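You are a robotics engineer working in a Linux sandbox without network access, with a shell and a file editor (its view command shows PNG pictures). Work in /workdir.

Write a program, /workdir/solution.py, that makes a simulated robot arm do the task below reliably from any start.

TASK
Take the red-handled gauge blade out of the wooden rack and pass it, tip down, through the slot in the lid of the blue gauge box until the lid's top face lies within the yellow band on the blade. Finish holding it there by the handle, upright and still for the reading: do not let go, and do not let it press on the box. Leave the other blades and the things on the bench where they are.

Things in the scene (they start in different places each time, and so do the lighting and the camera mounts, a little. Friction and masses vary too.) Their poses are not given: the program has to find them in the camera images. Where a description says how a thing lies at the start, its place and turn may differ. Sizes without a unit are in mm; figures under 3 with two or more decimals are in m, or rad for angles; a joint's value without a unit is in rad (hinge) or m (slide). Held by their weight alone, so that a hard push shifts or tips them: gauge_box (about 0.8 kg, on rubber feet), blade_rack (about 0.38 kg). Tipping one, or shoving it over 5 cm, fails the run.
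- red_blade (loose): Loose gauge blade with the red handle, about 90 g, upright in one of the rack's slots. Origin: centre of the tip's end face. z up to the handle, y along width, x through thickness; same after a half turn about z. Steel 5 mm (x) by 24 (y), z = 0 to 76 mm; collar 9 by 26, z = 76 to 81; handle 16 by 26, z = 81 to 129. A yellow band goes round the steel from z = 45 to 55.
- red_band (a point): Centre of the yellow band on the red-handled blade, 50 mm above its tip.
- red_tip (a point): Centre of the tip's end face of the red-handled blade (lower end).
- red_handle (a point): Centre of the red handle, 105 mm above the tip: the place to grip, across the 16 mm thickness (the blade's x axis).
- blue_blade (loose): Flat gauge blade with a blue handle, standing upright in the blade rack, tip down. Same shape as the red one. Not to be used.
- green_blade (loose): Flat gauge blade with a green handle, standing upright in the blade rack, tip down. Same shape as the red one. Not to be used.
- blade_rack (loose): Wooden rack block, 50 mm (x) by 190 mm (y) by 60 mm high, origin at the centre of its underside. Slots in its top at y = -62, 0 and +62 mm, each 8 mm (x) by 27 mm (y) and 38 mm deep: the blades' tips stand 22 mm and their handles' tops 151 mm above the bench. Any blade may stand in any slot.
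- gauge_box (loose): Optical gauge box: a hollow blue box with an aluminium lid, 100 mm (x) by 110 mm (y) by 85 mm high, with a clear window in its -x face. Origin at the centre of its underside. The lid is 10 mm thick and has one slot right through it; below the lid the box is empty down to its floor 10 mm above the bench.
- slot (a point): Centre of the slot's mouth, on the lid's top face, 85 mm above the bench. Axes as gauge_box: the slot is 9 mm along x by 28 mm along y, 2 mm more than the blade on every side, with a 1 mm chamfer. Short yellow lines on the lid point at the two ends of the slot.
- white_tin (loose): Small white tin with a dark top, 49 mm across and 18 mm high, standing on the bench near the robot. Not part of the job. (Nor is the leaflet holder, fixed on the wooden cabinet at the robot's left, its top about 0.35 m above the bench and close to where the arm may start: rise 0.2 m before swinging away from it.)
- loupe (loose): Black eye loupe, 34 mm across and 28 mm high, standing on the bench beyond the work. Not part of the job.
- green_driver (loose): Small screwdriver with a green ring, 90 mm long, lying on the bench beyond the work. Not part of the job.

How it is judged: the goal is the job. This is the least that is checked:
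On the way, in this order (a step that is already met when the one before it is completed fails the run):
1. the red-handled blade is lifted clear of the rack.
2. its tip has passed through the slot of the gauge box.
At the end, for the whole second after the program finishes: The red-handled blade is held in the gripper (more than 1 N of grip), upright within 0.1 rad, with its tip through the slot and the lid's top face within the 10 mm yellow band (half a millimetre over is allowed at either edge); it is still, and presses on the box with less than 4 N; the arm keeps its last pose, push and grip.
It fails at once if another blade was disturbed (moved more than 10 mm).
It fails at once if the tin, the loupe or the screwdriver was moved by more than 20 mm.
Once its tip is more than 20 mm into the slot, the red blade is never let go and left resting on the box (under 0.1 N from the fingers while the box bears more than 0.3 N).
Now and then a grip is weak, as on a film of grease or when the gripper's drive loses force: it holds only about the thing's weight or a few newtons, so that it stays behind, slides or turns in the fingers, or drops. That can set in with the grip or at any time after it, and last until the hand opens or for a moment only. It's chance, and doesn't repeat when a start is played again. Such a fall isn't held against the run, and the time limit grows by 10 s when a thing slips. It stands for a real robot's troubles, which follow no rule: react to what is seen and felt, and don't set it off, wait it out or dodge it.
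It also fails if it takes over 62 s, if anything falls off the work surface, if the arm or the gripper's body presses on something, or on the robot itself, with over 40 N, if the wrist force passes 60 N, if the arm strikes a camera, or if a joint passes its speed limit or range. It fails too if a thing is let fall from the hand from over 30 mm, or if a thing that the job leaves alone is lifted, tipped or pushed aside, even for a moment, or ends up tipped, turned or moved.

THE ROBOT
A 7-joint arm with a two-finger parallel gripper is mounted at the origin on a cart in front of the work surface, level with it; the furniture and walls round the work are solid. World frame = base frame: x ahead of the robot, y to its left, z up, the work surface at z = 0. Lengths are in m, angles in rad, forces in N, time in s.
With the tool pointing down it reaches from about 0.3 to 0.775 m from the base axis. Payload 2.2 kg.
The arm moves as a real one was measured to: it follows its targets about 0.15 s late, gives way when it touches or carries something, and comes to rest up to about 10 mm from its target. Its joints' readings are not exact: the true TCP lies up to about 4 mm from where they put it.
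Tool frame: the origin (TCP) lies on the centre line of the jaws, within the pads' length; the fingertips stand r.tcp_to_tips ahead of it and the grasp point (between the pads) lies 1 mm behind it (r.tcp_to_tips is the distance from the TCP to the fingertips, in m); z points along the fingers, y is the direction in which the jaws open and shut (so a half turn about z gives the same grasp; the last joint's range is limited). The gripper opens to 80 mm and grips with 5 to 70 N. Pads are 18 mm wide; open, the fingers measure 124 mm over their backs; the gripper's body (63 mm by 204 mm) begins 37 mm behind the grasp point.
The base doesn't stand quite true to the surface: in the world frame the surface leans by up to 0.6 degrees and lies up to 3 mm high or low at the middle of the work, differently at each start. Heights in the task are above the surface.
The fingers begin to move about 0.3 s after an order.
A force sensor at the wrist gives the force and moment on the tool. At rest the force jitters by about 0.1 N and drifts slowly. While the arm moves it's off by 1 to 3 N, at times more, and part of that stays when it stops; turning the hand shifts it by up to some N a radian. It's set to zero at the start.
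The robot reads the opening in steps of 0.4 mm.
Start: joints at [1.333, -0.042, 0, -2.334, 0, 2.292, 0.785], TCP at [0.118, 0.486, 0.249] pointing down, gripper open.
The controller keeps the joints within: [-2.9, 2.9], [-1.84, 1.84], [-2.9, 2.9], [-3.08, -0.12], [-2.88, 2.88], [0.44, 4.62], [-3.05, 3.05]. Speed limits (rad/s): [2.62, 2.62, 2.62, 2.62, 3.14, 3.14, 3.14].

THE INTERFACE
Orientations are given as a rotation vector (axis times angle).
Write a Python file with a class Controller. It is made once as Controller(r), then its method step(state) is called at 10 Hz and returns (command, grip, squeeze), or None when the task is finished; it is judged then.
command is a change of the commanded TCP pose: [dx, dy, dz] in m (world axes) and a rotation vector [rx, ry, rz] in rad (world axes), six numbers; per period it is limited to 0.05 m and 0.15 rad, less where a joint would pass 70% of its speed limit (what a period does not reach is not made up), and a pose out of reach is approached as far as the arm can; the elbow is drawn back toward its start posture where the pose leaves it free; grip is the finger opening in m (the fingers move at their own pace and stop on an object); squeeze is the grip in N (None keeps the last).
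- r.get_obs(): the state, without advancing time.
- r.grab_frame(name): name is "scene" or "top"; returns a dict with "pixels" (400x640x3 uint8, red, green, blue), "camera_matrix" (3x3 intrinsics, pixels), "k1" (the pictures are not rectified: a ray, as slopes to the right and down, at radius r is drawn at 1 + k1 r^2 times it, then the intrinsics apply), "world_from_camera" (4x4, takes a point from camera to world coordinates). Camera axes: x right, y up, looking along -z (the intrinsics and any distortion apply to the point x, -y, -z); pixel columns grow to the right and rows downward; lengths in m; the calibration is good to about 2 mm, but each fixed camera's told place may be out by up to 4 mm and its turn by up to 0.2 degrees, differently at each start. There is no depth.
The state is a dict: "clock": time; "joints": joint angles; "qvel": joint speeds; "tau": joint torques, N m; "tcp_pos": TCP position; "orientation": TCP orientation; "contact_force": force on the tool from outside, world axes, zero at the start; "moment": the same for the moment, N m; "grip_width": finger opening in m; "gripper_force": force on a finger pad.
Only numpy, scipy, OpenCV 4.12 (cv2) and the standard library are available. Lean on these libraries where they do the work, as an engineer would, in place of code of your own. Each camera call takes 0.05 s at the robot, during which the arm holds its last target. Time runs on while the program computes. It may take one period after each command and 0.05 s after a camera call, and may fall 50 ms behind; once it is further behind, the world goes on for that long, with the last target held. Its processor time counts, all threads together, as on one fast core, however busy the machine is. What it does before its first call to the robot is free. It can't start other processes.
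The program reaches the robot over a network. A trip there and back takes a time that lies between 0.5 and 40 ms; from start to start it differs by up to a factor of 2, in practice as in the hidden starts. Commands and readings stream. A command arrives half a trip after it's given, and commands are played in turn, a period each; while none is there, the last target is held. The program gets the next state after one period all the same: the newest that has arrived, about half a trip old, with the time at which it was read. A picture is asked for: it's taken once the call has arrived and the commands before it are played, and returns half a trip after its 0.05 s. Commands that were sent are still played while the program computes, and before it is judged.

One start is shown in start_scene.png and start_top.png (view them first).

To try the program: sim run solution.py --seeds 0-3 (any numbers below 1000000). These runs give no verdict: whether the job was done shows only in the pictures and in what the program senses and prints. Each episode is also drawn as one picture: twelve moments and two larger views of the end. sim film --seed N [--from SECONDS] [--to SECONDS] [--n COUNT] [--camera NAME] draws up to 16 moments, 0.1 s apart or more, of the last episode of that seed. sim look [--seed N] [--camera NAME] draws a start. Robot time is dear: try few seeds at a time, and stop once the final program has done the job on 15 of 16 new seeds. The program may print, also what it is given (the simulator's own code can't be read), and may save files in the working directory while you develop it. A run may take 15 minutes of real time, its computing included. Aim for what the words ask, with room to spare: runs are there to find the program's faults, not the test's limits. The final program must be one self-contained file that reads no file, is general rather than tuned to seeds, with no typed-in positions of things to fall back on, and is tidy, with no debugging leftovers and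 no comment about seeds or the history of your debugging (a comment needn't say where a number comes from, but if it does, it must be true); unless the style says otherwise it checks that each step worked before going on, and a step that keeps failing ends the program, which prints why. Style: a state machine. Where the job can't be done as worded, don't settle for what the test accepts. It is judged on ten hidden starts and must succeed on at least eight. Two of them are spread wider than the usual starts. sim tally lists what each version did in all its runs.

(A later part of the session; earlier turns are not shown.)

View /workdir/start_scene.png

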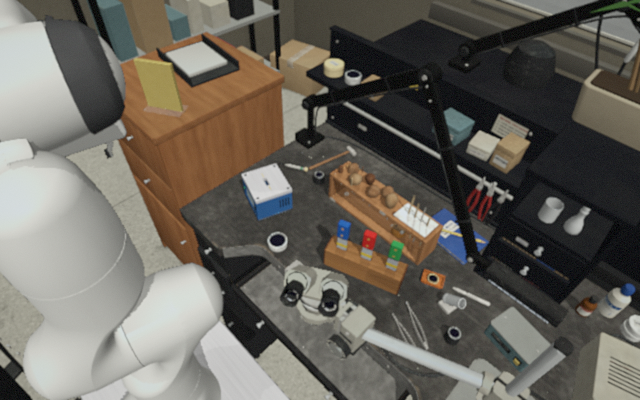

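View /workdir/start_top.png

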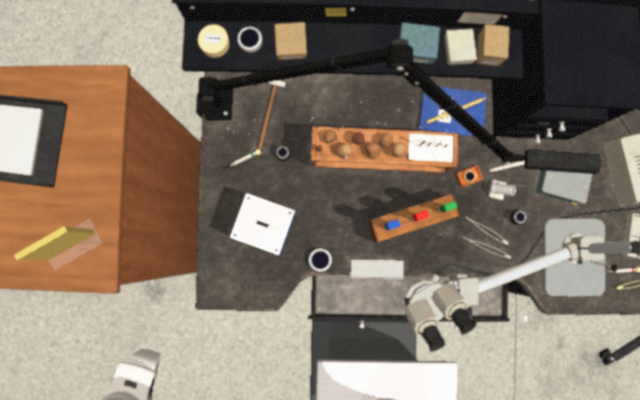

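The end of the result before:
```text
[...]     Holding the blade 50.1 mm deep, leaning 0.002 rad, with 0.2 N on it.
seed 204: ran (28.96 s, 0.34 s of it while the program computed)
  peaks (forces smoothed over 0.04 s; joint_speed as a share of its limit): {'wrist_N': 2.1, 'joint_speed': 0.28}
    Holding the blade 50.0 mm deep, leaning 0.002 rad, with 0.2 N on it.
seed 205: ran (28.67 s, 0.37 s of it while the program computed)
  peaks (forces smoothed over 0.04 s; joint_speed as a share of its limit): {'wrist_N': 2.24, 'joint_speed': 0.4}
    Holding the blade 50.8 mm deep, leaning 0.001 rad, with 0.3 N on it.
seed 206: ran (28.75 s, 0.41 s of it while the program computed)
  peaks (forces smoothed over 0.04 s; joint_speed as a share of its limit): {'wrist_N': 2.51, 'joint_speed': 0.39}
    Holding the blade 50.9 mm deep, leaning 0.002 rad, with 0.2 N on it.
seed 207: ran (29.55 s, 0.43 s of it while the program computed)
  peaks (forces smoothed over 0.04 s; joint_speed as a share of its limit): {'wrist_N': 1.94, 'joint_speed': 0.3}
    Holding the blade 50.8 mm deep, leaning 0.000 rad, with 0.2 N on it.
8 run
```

```bash
cd /workdir && sim run solution.py --seeds 208-215 2>&1 | tail -120; sim tally | tail -30
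```

```text
seed 208: ran (29.08 s, 0.38 s of it while the program computed)
  peaks (forces smoothed over 0.04 s; joint_speed as a share of its limit): {'wrist_N': 2.53, 'joint_speed': 0.27}
  printed:
    Holding the blade 50.7 mm deep, leaning 0.001 rad, with 0.4 N on it.
seed 209: ran (31.57 s, 0.41 s of it while the program computed)
  peaks (forces smoothed over 0.04 s; joint_speed as a share of its limit): {'wrist_N': 2.29, 'joint_speed': 0.25}
  printed:
    Holding the blade 49.5 mm deep, leaning 0.000 rad, with 0.4 N on it.
seed 210: ran (30.15 s, 0.37 s of it while the program computed)
  peaks (forces smoothed over 0.04 s; joint_speed as a share of its limit): {'wrist_N': 2.2, 'joint_speed': 0.28}
  printed:
    Holding the blade 50.8 mm deep, leaning 0.001 rad, with 0.5 N on it.
seed 211: ran (29.97 s, 0.41 s of it while the program computed)
  peaks (forces smoothed over 0.04 s; joint_speed as a share of its limit): {'wrist_N': 1.94, 'joint_speed': 0.35}
  printed:
    Holding the blade 49.8 mm deep, leaning 0.000 rad, with 0.6 N on it.
seed 212: ran (30.38 s, 0.37 s of it while the program computed)
  peaks (forces smoothed over 0.04 s; joint_speed as a share of its limit): {'wrist_N': 2.1, 'joint_speed': 0.28}
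  printed:
    Holding the blade 50.9 mm deep, leaning 0.001 rad, with 0.4 N on it.
seed 213: ran (41.9 s, 0.37 s of it while the program computed)
  peaks (forces smoothed over 0.04 s; joint_speed as a share of its limit): {'wrist_N': 7.81, 'joint_speed': 0.27}
  printed:
    The grip has gone weak.
    The hand hides the blade: its depth rests on the last measurement.
    The hand hides the blade: its depth rests on the last measurement.
    Holding the blade 49.1 mm deep, leaning 0.001 rad, with 0.2 N on it.
seed 214: ran (27.91 s, 0.35 s of it while the program computed)
  peaks (forces smoothed over 0.04 s; joint_speed as a share of its limit): {'wrist_N': 2.07, 'joint_speed': 0.27}
  printed:
    The hand hides the blade: its depth rests on the last measurement.
    Holding the blade 50.8 mm deep, leaning 0.001 rad, with 0.5 N on it.
seed 215: ran (28.23 s, 0.35 s of it while the program computed)
  peaks (forces smoothed over 0.04 s; joint_speed as a share of its limit): {'wrist_N': 1.96, 'joint_speed': 0.4}
  printed:
    Holding the blade 50.8 mm deep, leaning 0.001 rad, with 0.2 N on it.
seed 208 drawn, picture: /workdir/pics/film_74_208.png
seed 209 drawn, picture: /workdir/pics/film_74_209.png
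seed 210 drawn, picture: /workdir/pics/film_74_210.png
seed 211 drawn, picture: /workdir/pics/film_74_211.png
seed 212 drawn, picture: /workdir/pics/film_74_212.png
seed 213 drawn, picture: /workdir/pics/film_74_213.png
seed 214 drawn, picture: /workdir/pics/film_74_214.png
seed 215 drawn, picture: /workdir/pics/film_74_215.png
8 run
versions 1-7: 38 runs
version 8, f_stay.py: 1 runs, on seeds 16; peak wrist force 2 N, highest fall 0 mm, largest shift of a thing to be left alone 0 mm
version 9, f_slide.py: 1 runs, on seeds 17; peak wrist force 2 N, highest fall 0 mm, largest shift of a thing to be left alone 0 mm
version 10, f_miss.py: 1 runs, on seeds 18; peak wrist force 3 N, highest fall 0 mm, largest shift of a thing to be left alone 0 mm
version 11, f_deep.py: 1 runs, on seeds 19; peak wrist force 2 N, highest fall 0 mm, largest shift of a thing to be left alone 0 mm
version 12, f_m.py: 6 runs, on seeds 18-23; peak wrist force 12 N, highest fall 0 mm, largest shift of a thing to be left alone 1 mm
version 13, f_m.py: 2 runs, on seeds 21-22; peak wrist force 2 N, highest fall 0 mm, largest shift of a thing to be left alone 7 mm
version 14, f_miss.py: 1 runs, on seeds 24; peak wrist force 2 N, highest fall 0 mm, largest shift of a thing to be left alone 1 mm
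version 15, f_b.py: 1 runs, on seeds 25; peak wrist force 9 N, highest fall 0 mm, largest shift of a thing to be left alone 1 mm
version 16, solution.py: 4 runs, on seeds 100-103; peak wrist force 2 N, highest fall 0 mm, largest shift of a thing to be left alone 3 mm
version 17, f_b.py: 1 runs, on seeds 26; peak wrist force 3 N, highest fall 0 mm, largest shift of a thing to be left alone 1 mm
version 18, f_s.py: 1 runs, on seeds 27; peak wrist force 3 N, highest fall 0 mm, largest shift of a thing to be left alone 0 mm
version 19, solution.py as it stands: 16 runs, on seeds 200-215; peak wrist force 8 N, highest fall 0 mm, largest shift of a thing to be left alone 2 mm
```

View /workdir/pics/film_74_213.png

View /workdir/pics/film_74_214.png

```bash
cd /workdir && ls pics | grep -E '_2[01][0-9]\.png'; cat solution.py
```

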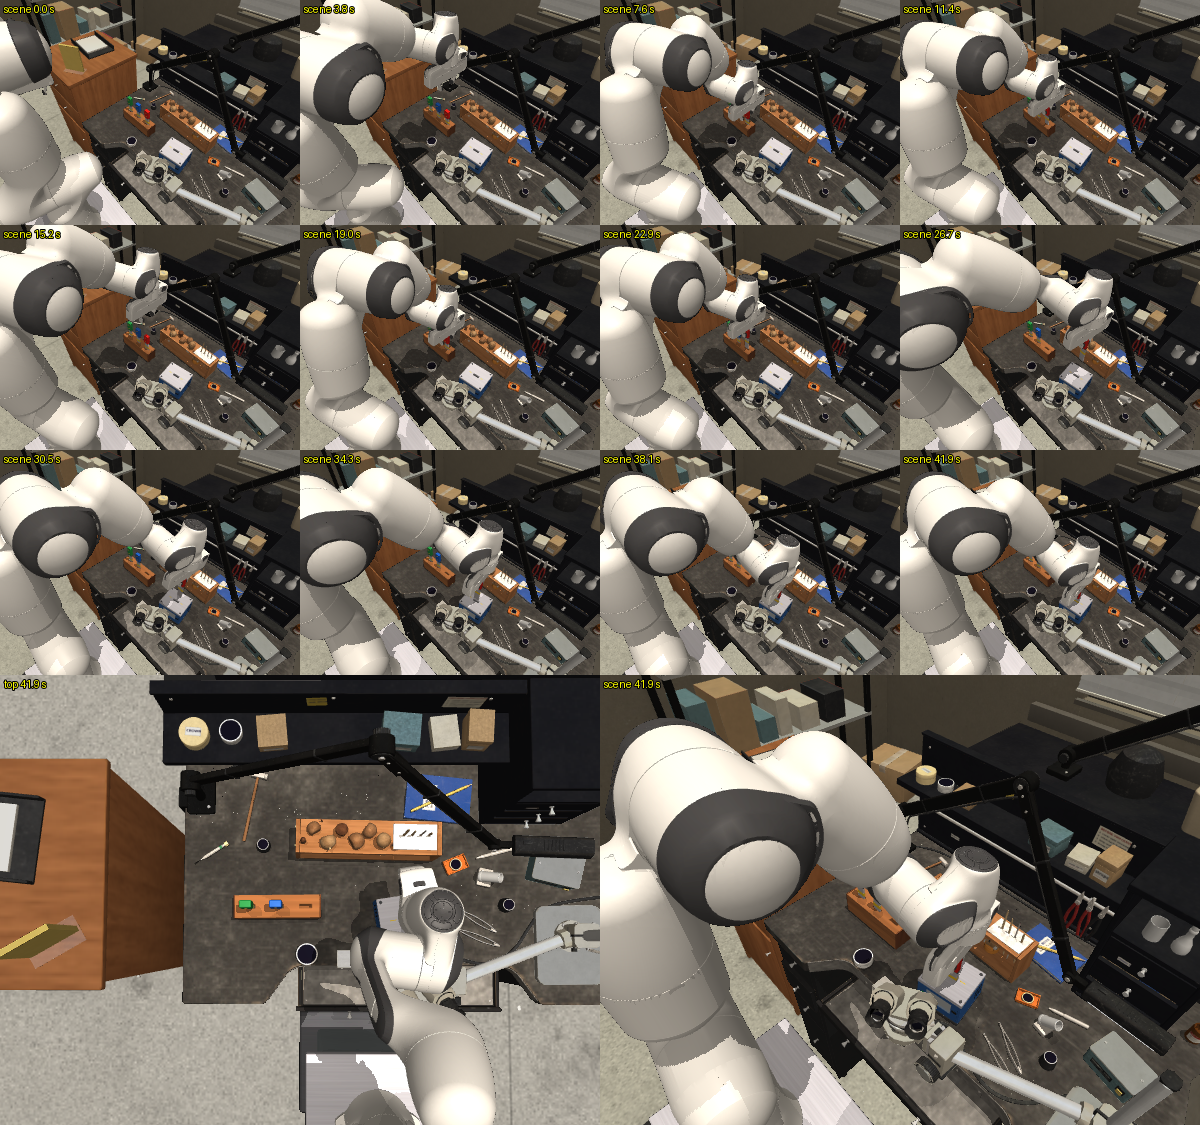

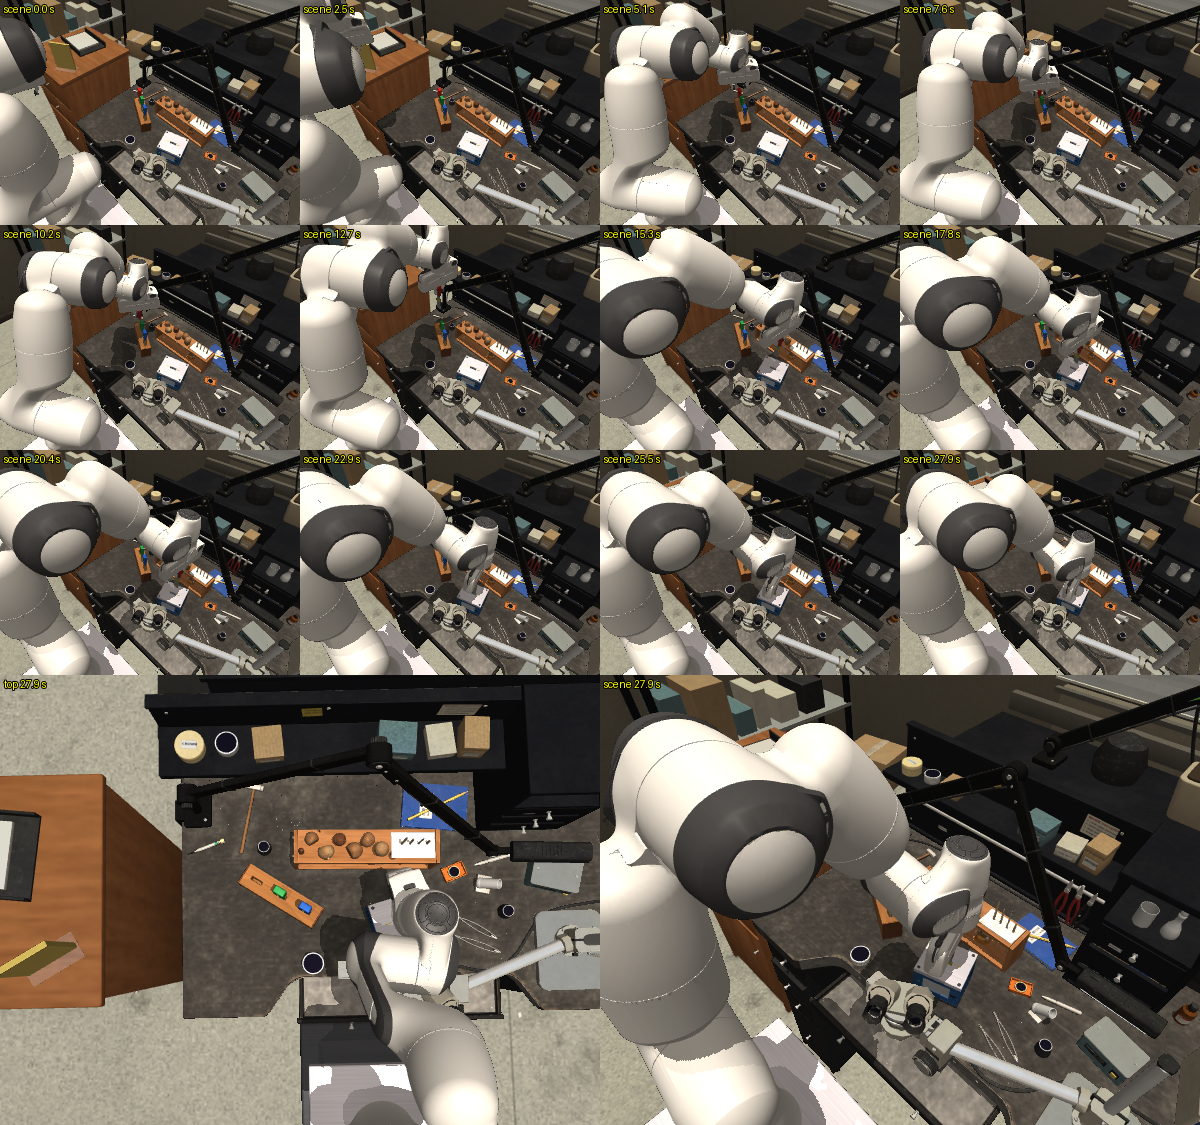

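```text
film_66_200.png
film_66_201.png
film_66_202.png
film_66_203.png
film_66_204.png
film_66_205.png
film_66_206.png
film_66_207.png
film_74_208.png
film_74_209.png
film_74_210.png
film_74_211.png
film_74_212.png
film_74_213.png
film_74_214.png
film_74_215.png
"""Take the red gauge blade from its rack and hold it in the gauge box at reading depth.

The top camera finds the rack and the box. The fine work rests on the scene camera, which
measures both the slot and the held blade, so that its calibration error cancels; a light touch
on the lid supplies the height that one camera cannot give.

    survey -> reach -> grip -> lift -> carry -> touch -> gauge -> hover -> enter -> seat -> verify

A blade that stays behind in the rack is fetched again (relocate -> reach). One that has shifted in
the fingers is stood on the lid and gripped afresh (regrip -> touch). A tip that misses the
slot feels for it (enter -> search -> seat).

The hand frame has its origin at the TCP and the axes of a blade held squarely: x across the
jaws, z up. Lengths are in m unless noted.
"""
import itertools
from collections import Counter, deque

import cv2
import numpy as np
from scipy.ndimage import map_coordinates
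from scipy.optimize import least_squares, nnls
from scipy.spatial.transform import Rotation as Rot

UP = np.array([0.0, 0.0, 1.0])


def cuboid(half_x, half_y, low, high):
    return np.array(list(itertools.product((-half_x, half_x), (-half_y, half_y), (low, high))))


# The box, the rack and the blade.
LID_Z = 0.085
SLOT_MOUTH = cuboid(0.0048, 0.0143, 0, 0)
SCREWS = cuboid(0.042, 0.047, 0, 0)[::2]
RACKED_TIP_Z = 0.022
RACK_DEPTH = 0.038
RACK_PITCH = 0.062
BLADE_LENGTH = 0.129
BAND_Z = 0.050
GRIP_Z = 0.105
TIP_CORNERS = cuboid(0, 0.012, 0, 0)

# Shapes as they look in pictures, where edges are rounded. A face is (corners, sign of its tint).
HANDLE = cuboid(0.0069, 0.0119, 0.081, 0.127)
BAND = cuboid(0.0026, 0.0123, 0.045, 0.055)
HANDLE_FACES = [(HANDLE[HANDLE[:, axis] == HANDLE[:, axis].max()], -1) for axis in range(3)]
BAND_FACES = [(BAND[BAND[:, axis] > 0], 1) for axis in range(2)]
PAD = cuboid(0.005, 0.0076, -0.008, 0.010) + [0.013, 0, 0]
FINGER = np.array([[x, side * y, z] for side in (-1, 1) for x, y, z in (
    (0.010, 0.0108, 0.002), (0.022, 0.0108, -0.008), (0.023, 0.0128, 0.040), (0.030, 0.0128, 0.040))])
HAND_BODY = np.r_[cuboid(0.100, 0.0175, 0.039, 0.039), cuboid(0.102, 0.030, 0.097, 0.097)]
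HANDLE_THRESHOLDS = ((0.45, 0.55), (0.15, 0.28), (0.15, 0.3))  # colour excess of red, green and blue
TINT = np.float32([-0.42, 1.42, -1.0])  # of linear light: yellow positive, red negative, grey and wood zero

# The arm. Links are (length, twist in quarter turns, rise), in modified Denavit-Hartenberg form.
PERIOD = 0.1
TOOL_FROM_HAND = Rot.from_matrix([[0, 1, 0], [1, 0, 0], [0, 0, -1]])
GRASP_POINT = 0.001 * UP
LINKS = ((0, 0, 0.333), (0, -1, 0), (0, 1, 0.316), (0.0825, 1, 0), (-0.0825, -1, 0.384), (0, 1, 0), (0.088, 1, 0))
JOINT_STIFFNESS = np.diag([40.0, 30, 50, 25, 35, 25, 10])
HAND_STIFFNESS = np.diag([400.0, 400, 400, 15, 15, 15])
SPRING_HEIGHT = 0.107  # above the TCP, where HAND_STIFFNESS acts
STUCK_FROM = np.array([-0.1, -1.15, -0.1, -0.2, -0.45, -0.7, -0.3])  # N m: efforts within which
STUCK_TO = np.array([0.1, 0.55, 0.1, 0.5, 0.4, 0.9, 0.25])           # friction holds each joint still
BLADE_WEIGHT = 0.88  # N

# The job.
OPEN, LOOSE = 0.048, 0.026
GENTLE_SQUEEZE, SQUEEZE, FULL_SQUEEZE = 10.0, 45.0, 70.0
TRAVEL_Z = 0.185
HOVER = 0.012
BESIDE = 0.024  # from the slot to the spot where the lid is touched
GOOD_VIEW = (0.65, 0.85)  # angles between the jaws and the line of sight at which the blade shows well
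FORCE_LIMIT = 20.0
SPIRAL_PITCH, SPIRAL_RADIUS, SEARCH_FORCE = 0.003, 0.0065, 2.5
MOST_TRIES = {"grip": 4, "regrip": 2, "touch": 6, "enter": 3, "verify": 8}

# An estimate is seven numbers. OFFSET: where the scene camera sees the hand, less where the joints
# put it (mm). HOLD: the blade's place in the fingers, sideways and up (mm), and its tilts about the
# hand's x and y (0.01 rad). The *_FREE arrays say how far a fit may take each from its guess.
OFFSET, HOLD = slice(0, 3), slice(3, 7)
NOMINAL = np.zeros(7)
LEVEL_FREE = np.array([5, 5, 0.1, 6, 10, 15, 4])
ALL_FREE = np.array([6, 6, 6, 6, 10, 15, 4])
HOLD_FREE = np.array([0.7, 0.7, 0.1, 6, 10, 15, 2])
SLIDE_FREE = np.array([0.5, 0.5, 0.1, 0.5, 10, 0.5, 0.5])
PLACE_FREE = np.array([8, 8, 0.05, 0.05, 0.05, 1, 1])
SLIP = np.array([3, 3, 5, 5])
SOUND_HOLD = np.array([9, 9, 9, 14])


class Failure(Exception):
    """The job cannot be carried on."""


class BladeLost(Exception):
    """The fingers have closed on nothing."""


# ---------------------------------------------------------------- geometry

def turn(yaw):
    return Rot.from_rotvec(yaw * UP)


def fold(angle):
    """The equivalent, after half turns, that lies nearest to zero."""
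    return (angle + np.pi / 2) % np.pi - np.pi / 2


def long_axis_yaw(points):
    """Yaw of a frame whose y axis runs along a cloud of points."""
    along = np.linalg.svd(points[:, :2] - points[:, :2].mean(0), full_matrices=False)[2][0]
    return fold(np.arctan2(-along[0], along[1]))


class Pose:
    """A position and an orientation."""

    def __init__(self, pos, rot):
        self.pos, self.rot = np.array(pos, float), rot

    def __mul__(self, other):
        return Pose(self.apply(other.pos), self.rot * other.rot)

    @property
    def yaw(self):
        x_axis = self.rot.apply([1, 0, 0])
        return np.arctan2(x_axis[1], x_axis[0])

    def apply(self, points):
        return self.pos + self.rot.apply(points)

    def inverse(self):
        return Pose(-self.rot.inv().apply(self.pos), self.rot.inv())

    def shifted(self, shift):
        return Pose(self.pos + shift, self.rot)

    def to(self, other):
        """The twist (translation and rotation vector, in world axes) that leads to another pose."""
        return np.r_[other.pos - self.pos, (other.rot * self.rot.inv()).as_rotvec()]

    def moved(self, twist):
        return Pose(self.pos + twist[:3], Rot.from_rotvec(twist[3:]) * self.rot)


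def hand_pose(obs):
    return Pose(obs["tcp_pos"], Rot.from_rotvec(obs["orientation"]) * TOOL_FROM_HAND)


def blade_in_hand(estimate):
    side, up, tilt_x, tilt_y = estimate[HOLD] / [1000, 1000, 100, 100]
    rot = Rot.from_rotvec([tilt_x, tilt_y, 0])
    return Pose(GRASP_POINT + [0, side, up] - rot.apply(GRIP_Z * UP), rot)


def blade_pose(hand, estimate):
    """The held blade's pose as the scene camera sees it."""
    return hand.shifted(estimate[OFFSET] / 1000) * blade_in_hand(estimate)


# ---------------------------------------------------------------- pictures

class View:
    """A picture, with the geometry of the camera that took it."""

    def __init__(self, frames):
        first = frames[0]
        self.rgb = np.mean([frame["pixels"] for frame in frames], axis=0, dtype=np.float32)
        self.matrix, self.k1 = first["camera_matrix"], first["k1"]
        self.axes = first["world_from_camera"][:3, :3] * [1, -1, -1]
        self.eye = first["world_from_camera"][:3, 3]

    def project(self, points):
        local = (points - self.eye) @ self.axes
        slope = local[..., :2] / local[..., 2:]
        slope = slope * (1 + self.k1 * np.sum(slope**2, axis=-1, keepdims=True))
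        return slope * np.diag(self.matrix)[:2] + self.matrix[:2, 2]

    def on_plane(self, pixels, z):
        pixels = np.asarray(pixels, float).reshape(-1, 1, 2)
        slope = cv2.undistortPoints(pixels, self.matrix, np.array([self.k1, 0, 0, 0]))[:, 0]
        rays = np.c_[slope, np.ones(len(slope))] @ self.axes.T
        return self.eye + rays * (z - self.eye[2]) / rays[:, 2:]

    def sample(self, image, points):
        return map_coordinates(image, self.project(points).T[::-1], order=1)


class Patch:
    """The part of a view round some points, in which convex solids can be drawn."""

    def __init__(self, view, points, margin):
        pixels = view.project(points)
        low, high = (pixels.min(0) - margin).astype(int), (pixels.max(0) + margin).astype(int)
        self.view, self.origin = view, low
        self.rows, self.cols = np.mgrid[:high[1] - low[1], :high[0] - low[0]]
        self.grid = np.float32([self.cols.ravel(), self.rows.ravel(), np.ones(self.rows.size)])

    def cut(self, image):
        return cv2.remap(image, np.float32(self.cols + self.origin[0]), np.float32(self.rows + self.origin[1]),
                         cv2.INTER_NEAREST)

    def draw(self, points):
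        """How much of each pixel the points' convex hull covers; continuous in the points."""
        hull = cv2.convexHull(np.float32(self.view.project(points) - self.origin))[:, 0]
        if len(hull) < 3:
            return np.zeros(self.rows.shape, np.float32)
        edges = np.roll(hull, -1, axis=0) - hull
        inward = edges[:, ::-1] * np.float32([-1, 1]) / np.linalg.norm(edges, axis=1)[:, None]
        depth = (np.c_[inward, -np.sum(inward * hull, axis=1)] @ self.grid).min(0)
        return np.clip(0.5 + depth, 0, 1).reshape(self.rows.shape)


def blur(image):
    """Soften a drawing as the cameras do."""
    return cv2.GaussianBlur(image, (0, 0), 0.7)


def mismatch(layers, image, where):
    """What is left of an image after taking away the best non-negative mix of layers."""
    if not where.any():
        return np.zeros(0)
    basis = np.stack([layer[where] for layer in layers], axis=1).astype(float)
    return basis @ nnls(basis, image[where])[0] - image[where]


def refine(misfit, guess, evaluations):
    """Least squares from a guess, in units in which 1 is a small change."""
    fit = least_squares(lambda step: misfit(guess + step - 1), np.ones(len(guess)),
                        diff_step=0.05, max_nfev=evaluations, ftol=2e-3)
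    return guess + fit.x - 1


def blobs(mask, smallest, largest):
    """The pixels (column, row) of each connected region of a fitting area."""
    count, labels, stats, _ = cv2.connectedComponentsWithStats(mask.astype(np.uint8))
    for k in range(1, count):
        left, top, width, height, area = stats[k]
        if smallest <= area <= largest:
            yield np.argwhere(labels[top:top + height, left:left + width] == k)[:, ::-1] + [left, top]


def colour_excess(rgb, channel):
    """By how much one colour channel exceeds both others, as a share of it."""
    rest = np.maximum(rgb[..., channel - 1], rgb[..., channel - 2])
    return (rgb[..., channel] - rest) / (rgb[..., channel] + 15)


def dark_marks(view):
    """How much darker each pixel is than its surroundings, whether in light or in shade."""
    grey = cv2.cvtColor(view.rgb, cv2.COLOR_RGB2GRAY)
    around = cv2.morphologyEx(grey, cv2.MORPH_CLOSE, cv2.getStructuringElement(cv2.MORPH_ELLIPSE, (9, 9)))
    return (around - grey) / (around + 10)


def fit_lid(view, guess):
    """The pose of the slot's mouth near a guess, from the slot and screws; None if they are not there."""
    marks = dark_marks(view)
    spots = np.r_[SCREWS, [[0, y, 0] for y in (-0.009, 0, 0.009)]]
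    steps = np.arange(-0.015, 0.0151, 0.0015)
    centres = guess.pos + np.array(list(itertools.product(steps, steps, [0])))
    yaws = guess.yaw + np.arange(-0.4, 0.401, 0.025)
    points = centres[:, None, None] + np.array([turn(angle).apply(spots) for angle in yaws])
    score = np.log(view.sample(marks, points.reshape(-1, 3)) + 0.03).reshape(points.shape[:3]).mean(axis=2)
    i, j = np.unravel_index(score.argmax(), score.shape)
    if np.exp(score[i, j]) < 0.13:
        return None

    patch = Patch(view, points[i, j], 6)
    parts = [SLOT_MOUTH, *(cuboid(0.0025, 0.0025, 0, 0) + screw for screw in SCREWS)]

    def lid(x):
        return Pose(np.r_[x[:2] / 1000, LID_Z], turn(x[2] / 100))

    def layers(x):
        return [blur(patch.draw(lid(x).apply(part))) for part in parts]

    start = np.r_[centres[i, :2] * 1000, yaws[j] * 100]
    image = patch.cut(marks)
    near = cv2.dilate(sum(layers(start)), np.ones((3, 3))) > 0.15
    best = refine(lambda x: mismatch(layers(x), image, near), start, 10)
    return lid(best) if np.sum(mismatch(layers(best), image, near) ** 2) < 0.35 * np.sum(image[near] ** 2) else None


def find_slot(top, scene):
    """The pose of the slot's mouth in each view, or two Nones.

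    From the top it is a dark bar amid a pale plate; the scene camera must find the lid's screws round it.
    """
    pale = 2 * top.rgb.min(axis=2) - top.rgb.max(axis=2)
    plate = np.array(list(itertools.product((-0.04, -0.02, 0.02, 0.04), (-0.036, -0.012, 0.012, 0.036), [0])))
    candidates = []
    for pixels in blobs(dark_marks(top) > 0.2, 12, 130):
        points = top.on_plane(pixels, LID_Z)
        bar = Pose(points.mean(0), turn(long_axis_yaw(points)))
        width, length, _ = np.ptp(bar.inverse().apply(points), axis=0)
        if 0.015 < length < 0.038 and width < 0.016:
            candidates.append(bar)
    candidates.sort(key=lambda bar: -np.percentile(top.sample(pale, bar.apply(plate)), 30))
    for bar in candidates[:3]:
        if slot := fit_lid(scene, bar):
            return bar, slot
    return None, None


def handle_tops(top, channel, thresholds):
    """Centres of the upper faces of whatever looks like an upright handle of one colour."""
    excess = colour_excess(top.rgb, channel)
    for pixels in itertools.chain(*(blobs(excess > threshold, 25, 220) for threshold in thresholds)):
        rows, cols = pixels.T[::-1]
        vivid = excess[rows, cols] * top.rgb[rows, cols, channel]
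        weights = np.clip(vivid / np.percentile(vivid, 90) - 0.55, 0, 0.3)
        yield top.on_plane(np.average(pixels, axis=0, weights=weights), RACKED_TIP_Z + BLADE_LENGTH)[0]


def find_racked_blade(top):
    """The pose of the red blade, known as one of three evenly spaced handles in a row; or None."""
    best, least = None, 0.018
    for trio in itertools.product(*(handle_tops(top, *colour) for colour in enumerate(HANDLE_THRESHOLDS))):
        row = np.array(trio)
        yaw = long_axis_yaw(row)
        across, along, _ = turn(-yaw).apply(row - row.mean(0)).T
        error = np.hypot(np.ptp(across), np.linalg.norm(np.sort(along) - RACK_PITCH * np.arange(-1, 2)))
        if error < least:
            best, least = Pose(row[0] - BLADE_LENGTH * UP, turn(yaw)), error
    return best


def lid_colour(view, slot):
    """The colour of the light, from the aluminium lid."""
    spots = slot.apply(cuboid(0.025, 0.025, 0, 0))
    colour = np.float32([np.median(view.sample(view.rgb[..., channel], spots)) for channel in range(3)])
    return colour / colour.mean()


class Sighting:
    """A scene picture of the red blade, compared with drawings of its handle and yellow band."""

    REACH = 16  # pixels

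    def __init__(self, view, white, hand, guess, faces=HANDLE_FACES + BAND_FACES, gripped=True):
        self.hand, self.guess, self.faces = hand, guess, faces
        blade = blade_pose(hand, guess)
        self.patch = Patch(view, blade.apply(np.r_[HANDLE, BAND]), self.REACH + 6)
< truncated lines 364-577 >
...ide, up, *tilts = estimate[HOLD]
        print(f"The blade has shifted in the fingers: {side:.1f} mm aside, {up:.1f} mm up, "
              f"tilted {np.hypot(*tilts) / 100:.2f} rad.")
        self.slipped, self.squeeze = True, FULL_SQUEEZE
        return True

    def find_standing(self, view, guess):
        """The red blade's pose, if the scene camera sees it standing near a guess; else None."""
        hand = guess * blade_in_hand(NOMINAL).inverse()
        estimate = Sighting(view, self.white, hand, NOMINAL, gripped=False).fit(PLACE_FREE)
        if estimate is None or np.linalg.norm(estimate[OFFSET]) > 10:
            return None
        return guess.shifted(estimate[OFFSET] / 1000)

    # ------------------------------------------------------------ moving

    def hand_for(self, tip, yaw):
        """The hand pose that puts the blade upright with its tip at a place."""
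        return (Pose(tip, turn(yaw)) * blade_in_hand(self.estimate).inverse()).shifted(-self.estimate[OFFSET] / 1000)

    def view_yaw(self, place):
        """The yaw nearest to a place's own at which the scene camera has a good view of the blade."""
        sight = place.pos - self.eye
        angle = fold(place.yaw - np.arctan2(sight[1], sight[0]))
        return place.yaw - angle + np.copysign(np.clip(abs(angle), *GOOD_VIEW), angle)

    def beside_slot(self, height):
        return self.hand_for(self.slot.apply([BESIDE, 0, height]), self.view_yaw(self.slot))

    def wait(self, periods):
        for _ in range(periods):
            yield

    def halt(self):
        """Ask for no more height or depth than the hand has reached."""
        self.ref = self.ref.shifted((self.hand.pos - self.ref.pos) * UP)

    def move(self, goal, speed=0.25, stop_at=np.inf):
        """Glide to a pose; False if an upward force of `stop_at` ends the move early."""
        start, twist = self.ref, self.ref.to(goal)
        distance, angle = np.linalg.norm(twist[:3]), np.linalg.norm(twist[3:])
        periods = int(np.ceil(max(distance / speed, angle / 0.8, np.sqrt(8 * distance), 0.3) / PERIOD))
        for share in np.arange(1, periods + 1) / periods:
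            if self.force[2] > stop_at:
                self.halt()
                return False
            self.ref = start.moved(twist * share**2 * (3 - 2 * share))
            yield
        return True

    def settle(self, tolerance, least=3):
        """Wait until the hand rests at its reference; False if it does not get there."""
        yield from self.wait(least - 1)
        for _ in range(15):
            yield
            now = self.hand.apply(self.lever)
            if (np.linalg.norm(now - self.ref.apply(self.lever)) < tolerance
                    and np.linalg.norm(now - self.last_hand.apply(self.lever)) < 0.2 * tolerance
                    and np.linalg.norm(self.hand.to(self.ref)[3:]) < 0.01 + 5 * tolerance):
                return True
        return False

    def give_way(self, dead_band, axes=(0, 1)):
        """Move the reference a little with the sideways force, along some of the hand's axes."""
        push = self.ref.rot.inv().apply(self.force)
        push = (push - np.clip(push, -dead_band, dead_band)) * np.isin(range(3), axes)
        self.ref = self.ref.shifted(self.ref.rot.apply(np.clip(0.0004 * push, -0.0006, 0.0006)))

    def slide(self, z, speed, limit, dead_band=1.0, unless=lambda: False):
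        """Take the tip straight up or down to a height; False if `unless` or a force over `limit` stops it.

        The force reading is unsteady in motion, so a small force counts only if the hand stalls too.
        """
        left = z - blade_pose(self.ref, self.estimate).pos[2]
        way, pace, travelled = np.sign(left), 0.0, deque([0.0] * 4, maxlen=4)
        while left * way > 1e-6:
            stalled = way * (self.hand.pos[2] - self.last_hand.pos[2]) < 0.4 * travelled[0] and travelled[0] > 0
            if -way * self.force[2] > limit + (0 if stalled else 2) or unless():
                self.halt()
                return False
            pace = min(pace + 0.001, speed * PERIOD, abs(left))
            travelled.append(pace)
            left -= way * pace
            self.ref = self.ref.shifted(way * pace * UP)
            self.give_way(dead_band)
            yield
        return True

    def withdraw(self):
        """Draw the blade out of the slot, or off the lid."""
        if not (yield from self.slide(max(self.blade.pos[2], LID_Z + HOVER), 0.03, 4, 1.3)):
            raise Failure("the blade is jammed in the slot")

    def close_fingers(self):
        """Close slowly and follow the handle, so as not to drag the blade; True if it is gripped squarely."""
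        self.tare()
        self.squeeze = GENTLE_SQUEEZE
        for opening in np.arange(LOOSE, 0.012, -0.0015):
            self.opening = opening
            self.give_way(0.5, axes=[0])
            yield
        self.opening, self.squeeze = 0.0, SQUEEZE
        for _ in range(8):
            self.give_way(0.7, axes=[0])
            yield
        self.estimate[HOLD], self.slipped = 0, False
        self.holding = 0.013 < self.obs["grip_width"] < 0.019
        return self.holding

    # ------------------------------------------------------------ states

    def survey(self):
        """Find the box and the red blade, rise clear of the cabinet and swing over the rack."""
        raised = self.ref.shifted(0.205 * UP)
        for _ in range(3):
            top, scene = self.view("top"), self.view("scene")
            slot_from_top, self.slot = find_slot(top, scene)
            blade_from_top = find_racked_blade(top)
            yield from self.move(raised)
            if self.slot and blade_from_top:
                break
        else:
            raise Failure("the gauge box was not found" if blade_from_top else "the red blade was not found")
        self.eye, self.white = scene.eye, lid_colour(scene, self.slot)
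        guess = blade_from_top.shifted(self.slot.pos - slot_from_top.pos)
        self.racked = self.find_standing(scene, guess) or guess
        self.grasp = self.hand_for(0.6 * blade_from_top.pos + 0.4 * self.racked.pos, self.racked.yaw)
        self.opening = OPEN
        yield from self.move(self.grasp.shifted(0.18 * UP))
        return self.reach

    def reach(self):
        """Bring the open fingers down round the handle."""
        yield from self.move(self.grasp.shifted(0.045 * UP))
        yield from self.settle(0.002)
        self.tare()
        if not (yield from self.move(self.grasp, 0.045, stop_at=4.5)):
            yield from self.move(self.grasp.shifted(0.06 * UP))
            raise Failure("the fingers met something on the way down to the handle")
        yield from self.settle(0.001)
        return self.grip

    def grip(self):
        """Take hold of the handle."""
        if (yield from self.close_fingers()):
            return self.lift
        print("The fingers have not closed squarely on the handle.")
        return self.relocate

    def lift(self):
        """Draw the blade out of the rack and see that it has come along."""
        start = self.blade.pos[2]
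        if not (yield from self.slide(start + RACK_DEPTH, 0.035, 4, 1.3, unless=self.grip_weak)):
            print("The grip has gone weak." if self.grip_weak() else "The blade sticks in the rack.")
            yield from self.slide(start, 0.025, 2)
            return self.relocate
        yield from self.slide(start + RACK_DEPTH + 0.045, 0.05, np.inf, np.inf)
        yield from self.move(self.hand_for(np.r_[self.racked.pos[:2], TRAVEL_Z], self.view_yaw(self.racked)))
        yield from self.settle(0.005)
        yield from self.measure(LEVEL_FREE, SOUND_HOLD)
        return self.carry

    def carry(self):
        """Take the blade, above the other handles, to the box."""
        yield from self.move(self.beside_slot(TRAVEL_Z - LID_Z), 0.2)
        yield from self.move(self.beside_slot(0.045))
        yield from self.settle(0.005)
        yield from self.measure(LEVEL_FREE, 2 * SLIP)
        return self.touch

    def touch(self):
        """Feel for the lid with the tip, beside the slot."""
        self.tare()
        yield from self.move(self.beside_slot(0.014), 0.04, stop_at=4.5)
        yield from self.settle(0.003, least=6)
        if self.force[2] < 3:
            self.tare()
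            if (yield from self.slide(LID_Z - 0.028, 0.009, 1.2, dead_band=np.inf)):
                raise Failure("the lid was not felt beside the slot")
        return self.gauge

    def gauge(self):
        """With the tip on the lid, one picture fixes the camera's offset."""
        lowest = self.hand
        for _ in range(3):
            yield
            lowest = min(lowest, self.hand, key=lambda pose: pose.pos[2])

        def off_lid(estimate):
            return (blade_pose(lowest, estimate).apply(TIP_CORNERS)[:, 2].min() - LID_Z) / 0.0001

        yield from self.measure(ALL_FREE, 2 * SLIP, off_lid)
        if np.abs(self.estimate[OFFSET]).max() > 14:
            print("The touch does not agree with the picture.")
            self.estimate[OFFSET] = 0
            yield from self.move(self.beside_slot(0.03))
            yield from self.settle(0.005)
            yield from self.measure(LEVEL_FREE, 2 * SLIP)
            return self.touch
        return self.regrip if self.needs_regrip() else self.hover

    def needs_regrip(self):
        """A weak or slipped grip is renewed, but a blade that has been deep in the slot is never let go."""
        unsound = self.slipped or self.grip_weak() or np.any(np.abs(self.estimate[HOLD]) > SOUND_HOLD)
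        return unsound and not self.been_deep and self.tries["regrip"] < MOST_TRIES["regrip"]

    def regrip(self):
        """Stand the blade on the lid between loose fingers, centre them on the handle and close again."""
        tip, yaw = np.r_[self.blade.pos[:2], LID_Z], self.view_yaw(self.slot)
        yield from self.move(self.hand_for(self.blade.pos + 0.002 * UP, yaw))
        yield from self.wait(3)
        self.tare()
        yield from self.slide(LID_Z - 0.008, 0.009, 1.2, dead_band=np.inf)
        self.holding, self.opening = False, LOOSE
        yield from self.wait(6)
        self.estimate[HOLD] = 0
        yield from self.move(self.hand_for(tip, yaw), 0.025)
        yield from self.settle(0.001)
        if not (yield from self.close_fingers()):
            raise Failure("the blade did not stay between the fingers")
        yield from self.withdraw()
        yield from self.settle(0.003)
        yield from self.measure(HOLD_FREE, SOUND_HOLD)
        return self.touch

    def hover(self):
        """Lift the tip off the lid and check that the blade has kept its place in the fingers."""
        before = self.estimate
        yield from self.withdraw()
        yield from self.settle(0.003)
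        slipped = yield from self.measure(HOLD_FREE, SLIP)
        if self.needs_regrip():
            return self.regrip
        if slipped:
            return self.touch
        self.estimate = (before + self.estimate) / 2
        return self.enter

    def enter(self):
        """Ease the tip into the slot."""
        yield from self.move(self.hand_for(self.slot.pos + HOVER * UP, self.slot.yaw), 0.035)
        yield from self.settle(0.002, least=5)
        self.tare()
        free = yield from self.slide(LID_Z + 0.002, 0.010, 2)
        if free and np.linalg.norm((self.blade.pos - self.slot.pos)[:2]) > 0.001:
            yield from self.settle(0.0008)
        free = free and (yield from self.slide(LID_Z - 0.013, 0.010, 2, unless=self.needs_regrip))
        if self.needs_regrip():
            print("The grip has gone weak.")
            yield from self.withdraw()
            return self.touch
        return self.seat if free else self.search

    def search(self):
        """Slide the tip lightly over the lid in a spiral until it drops into the slot."""
        print("The tip has missed the slot: feeling for it.")
        start, angle = self.ref, 0.0
        while (radius := SPIRAL_PITCH * angle / (2 * np.pi)) < SPIRAL_RADIUS and self.force[2] < 8:
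            if self.blade.pos[2] < LID_Z - 0.003:
                self.ref = Pose(self.hand.pos, self.ref.rot)
                return self.seat
            sink = np.clip(0.0005 * (SEARCH_FORCE - self.force[2]), -0.0005, 0.0012)
            sweep = radius * np.array([np.cos(angle), np.sin(angle), 0])
            self.ref = start.shifted(sweep + (self.hand.pos[2] - sink - start.pos[2]) * UP)
            angle += 0.0006 / max(radius, 0.0015)
            yield
        self.ref = Pose(self.hand.pos, self.ref.rot)
        yield from self.withdraw()
        return self.touch

    def seat(self):
        """Take the blade to reading depth, giving way to the slot's walls."""
        for _ in range(3):
            seated = yield from self.slide(LID_Z - BAND_Z, 0.025, 2.5)
            self.been_deep |= self.blade.pos[2] < LID_Z - 0.018
            if seated:
                return self.verify
            for _ in range(4):
                self.give_way(0.6)
                yield
        print("The blade sticks in the slot.")
        yield from self.withdraw()
        return self.touch

    def verify(self):
        """Finish once the blade is at reading depth, upright, still and free of the box."""
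        for _ in range(10):
            if np.linalg.norm(self.force[:2]) < 1.0:
                break
            self.give_way(0.5)
            yield
        at_rest = yield from self.settle(0.001)

        sighting = self.sighting(HANDLE_FACES)
        if sighting.area() > 35:
            estimate = sighting.fit(SLIDE_FREE)
            if estimate is None:
                print("The handle is not where it should be.")
                yield from self.withdraw()
                return self.touch
            if self.shows_slip(estimate, SLIP):
                self.estimate = estimate
                return self.seat
        else:
            print("The hand hides the blade: its depth rests on the last measurement.")

        depth, lean = LID_Z - self.blade.pos[2], np.arccos(min(1, self.blade.rot.apply(UP)[2]))
        force = np.linalg.norm(self.force)
        if not at_rest or abs(depth - BAND_Z) > 0.002 or lean > 0.05 or force > 2.5:
            return self.seat
        print(f"Holding the blade {depth * 1000:.1f} mm deep, leaning {lean:.3f} rad, with {force:.1f} N on it.")
        return None

    def relocate(self):
        """Open the hand, lift it away and make sure that the blade stands in the rack."""
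        self.holding, self.opening = False, OPEN
        yield from self.wait(6)
        yield from self.move(self.ref.shifted(max(0, 0.27 - self.ref.pos[2]) * UP))
        yield from self.move(Pose(np.r_[self.grasp.pos[:2], 0.27], turn(self.view_yaw(self.racked))))
        yield from self.wait(3)
        if self.find_standing(self.view("scene"), self.racked) is None:
            raise Failure("the blade has fallen and does not stand in the rack")
        return self.reach
```

```bash
cd /workdir && python3 - <<'E'
import cv2,glob,numpy as np
t=[]
for s in range(200,216):
    im=cv2.imread(glob.glob(f'pics/film_*_{s}.png')[0])
    c=im[900:1050,875:1025]
    c=cv2.resize(c,None,fx=2.4,fy=2.4,interpolation=cv2.INTER_CUBIC)
    cv2.putText(c,str(s),(5,25),0,0.8,(0,255,255),2); t.append(c)
cv2.imwrite('ends.png',np.vstack([np.hstack(t[i:i+4]) for i in range(0,16,4)]))
E
sim film --seed 213 --from 9 --to 24 --n 16 --camera scene
```

View /workdir/ends.png

```text
picture: /workdir/pics/part_0_213.png
```

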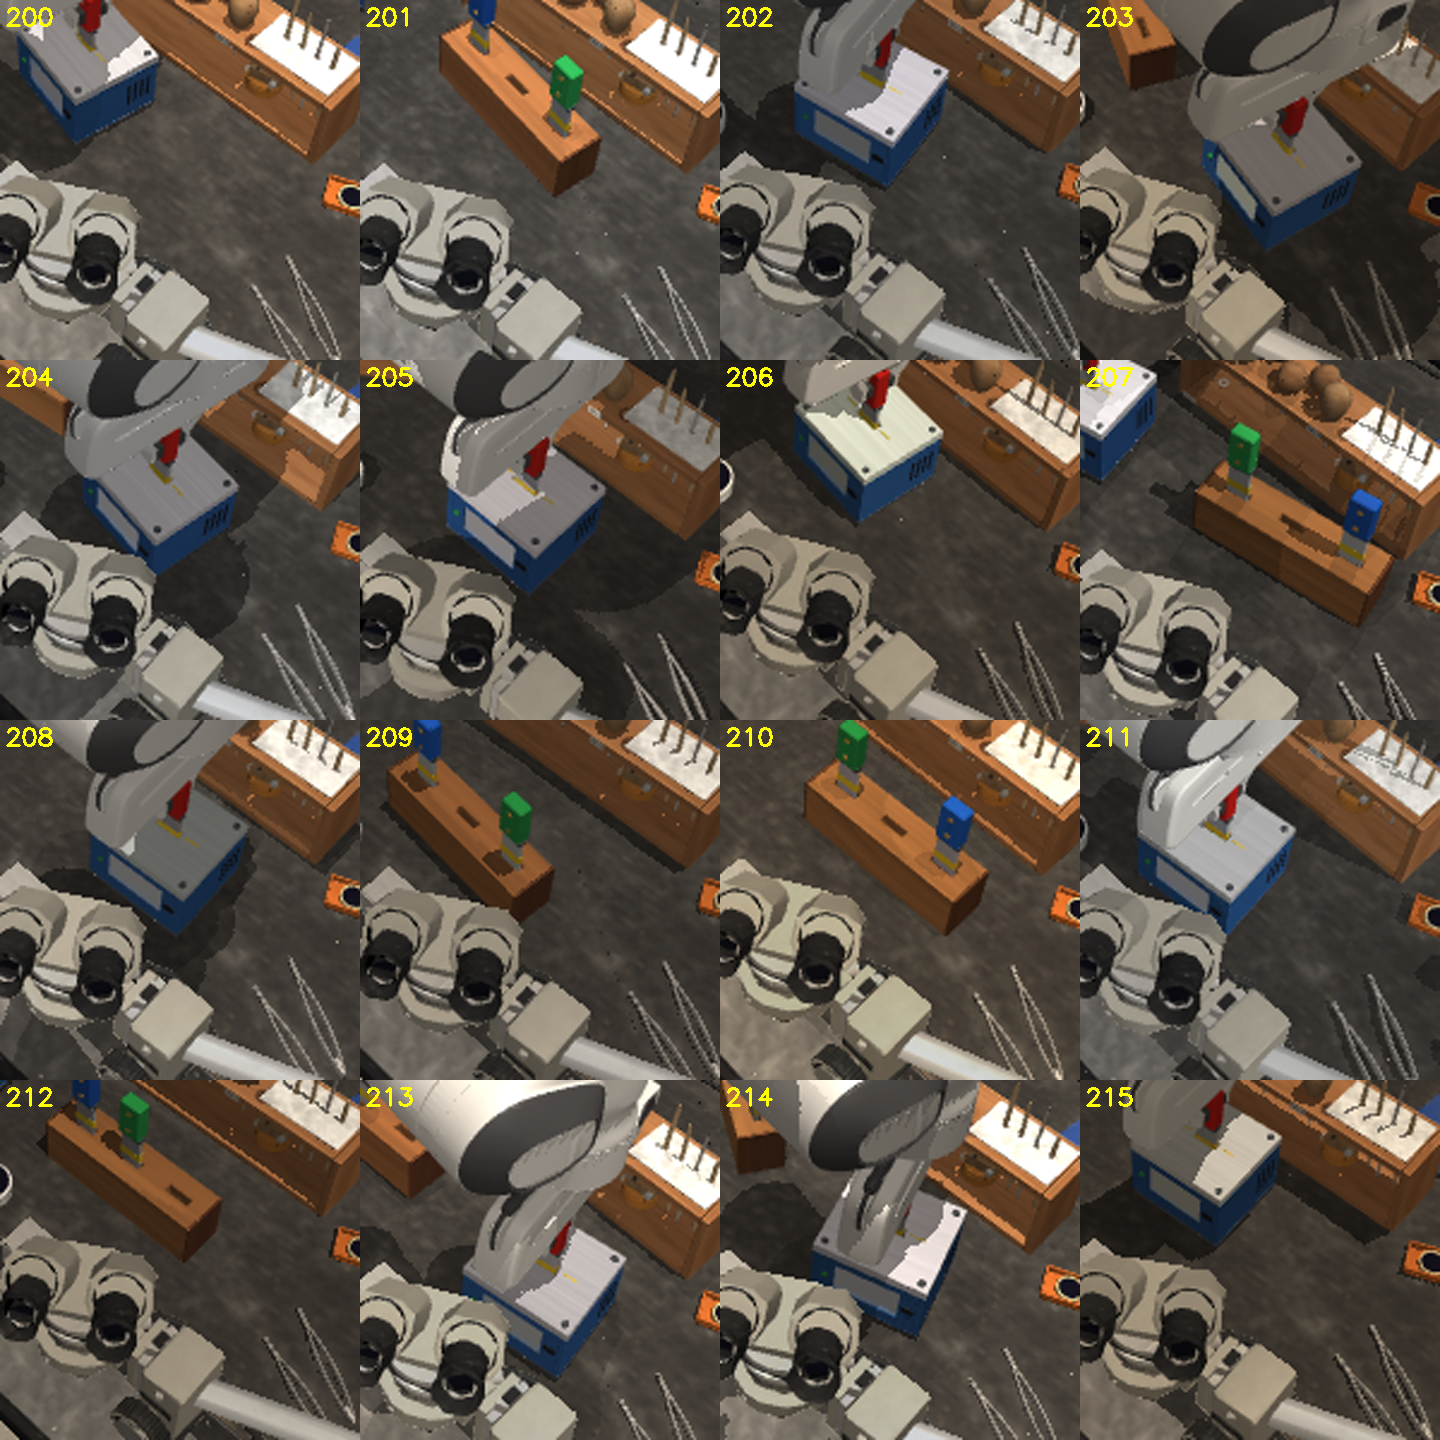

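```bash
cd /workdir && python3 - <<'E'
import cv2,glob,numpy as np
t=[]
for s in (201,207,209,210,212):
    im=cv2.imread(glob.glob(f'pics/film_*_{s}.png')[0])
    c=im[820:970,800:950]
    c=cv2.resize(c,None,fx=3,fy=3,interpolation=cv2.INTER_CUBIC)
    cv2.putText(c,str(s),(5,25),0,0.8,(0,255,255),2); t.append(c)
t.append(t[0]*0)
cv2.imwrite('ends.png',np.vstack([np.hstack(t[i:i+3]) for i in (0,3)]))
E
```

View /workdir/ends.png

View /workdir/pics/part_0_213.png

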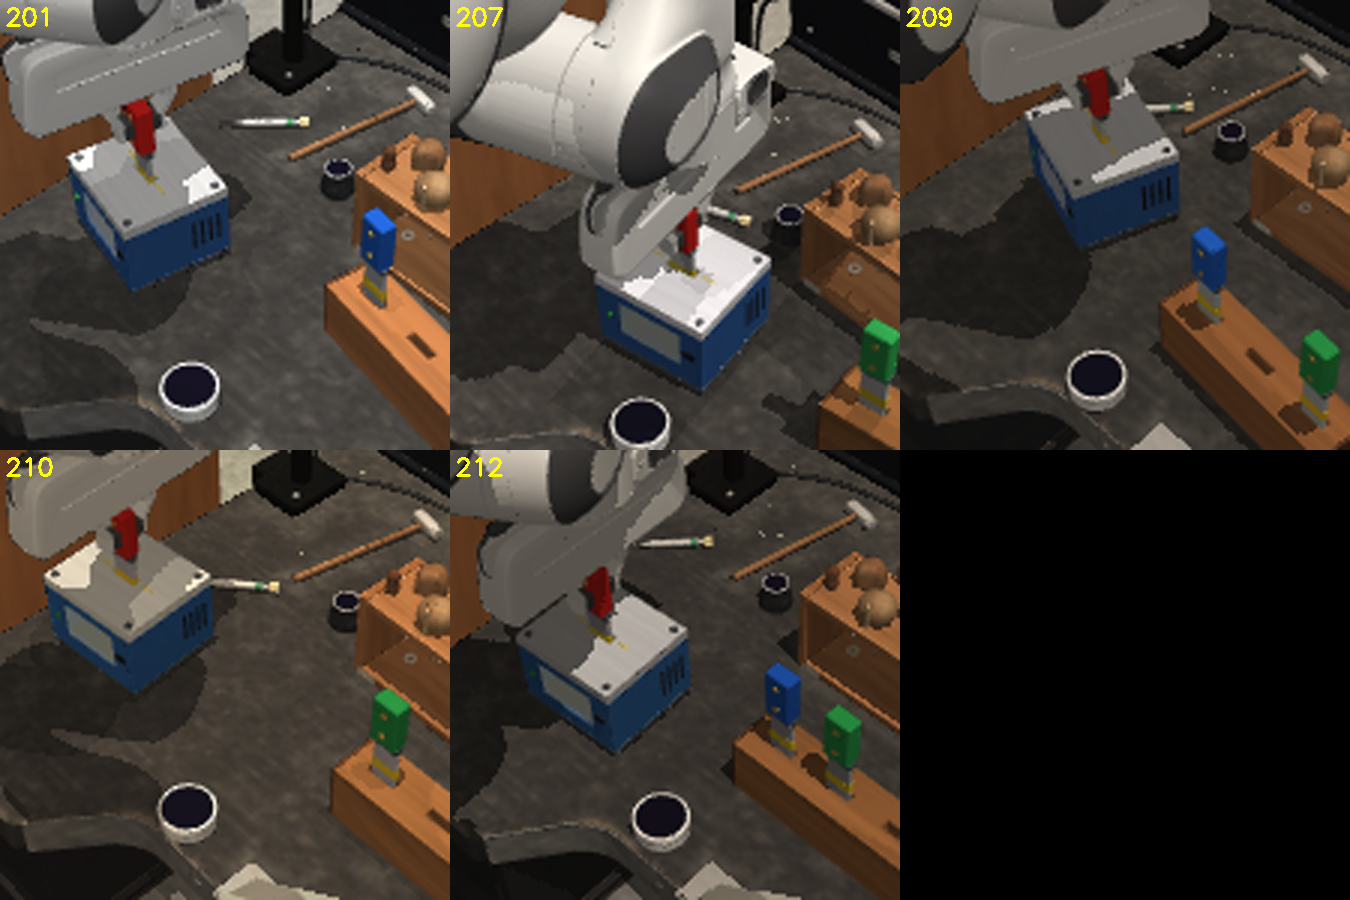

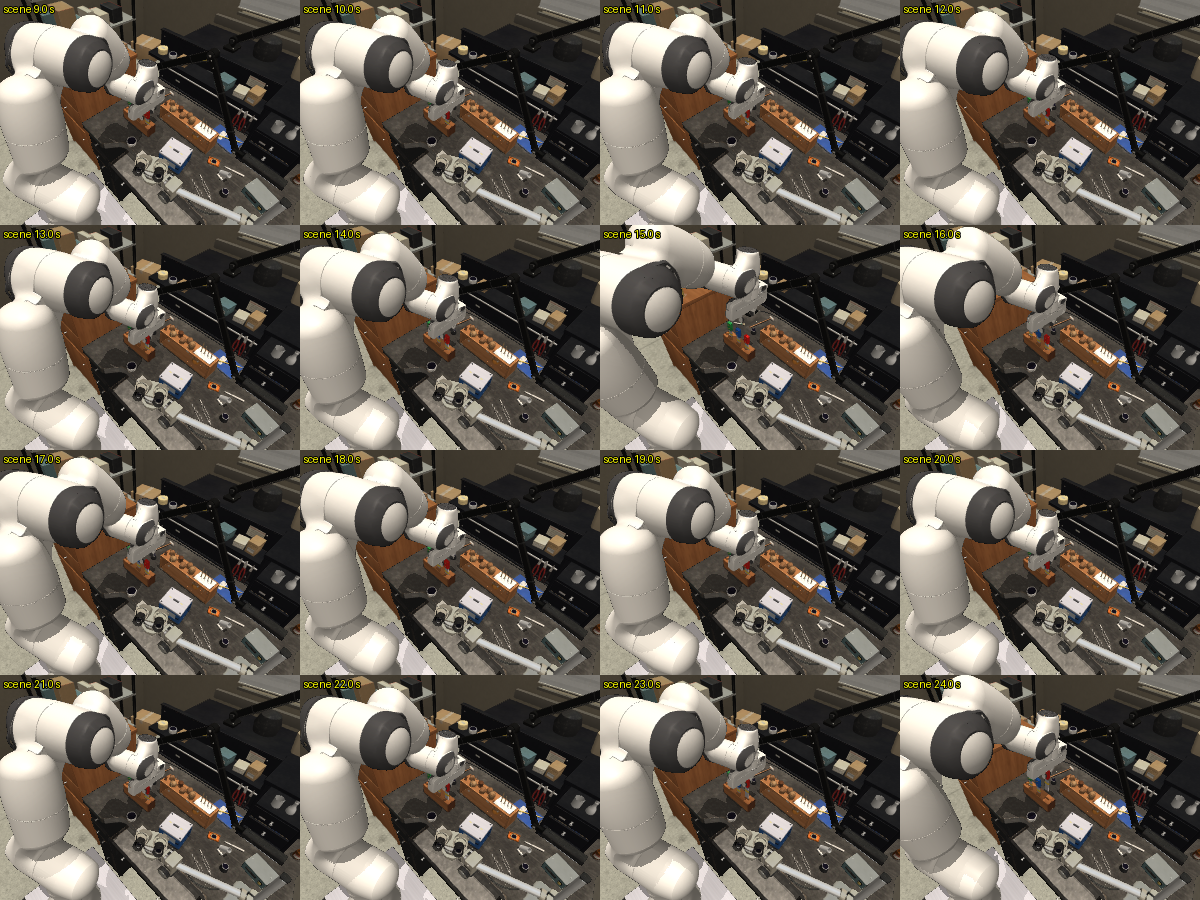

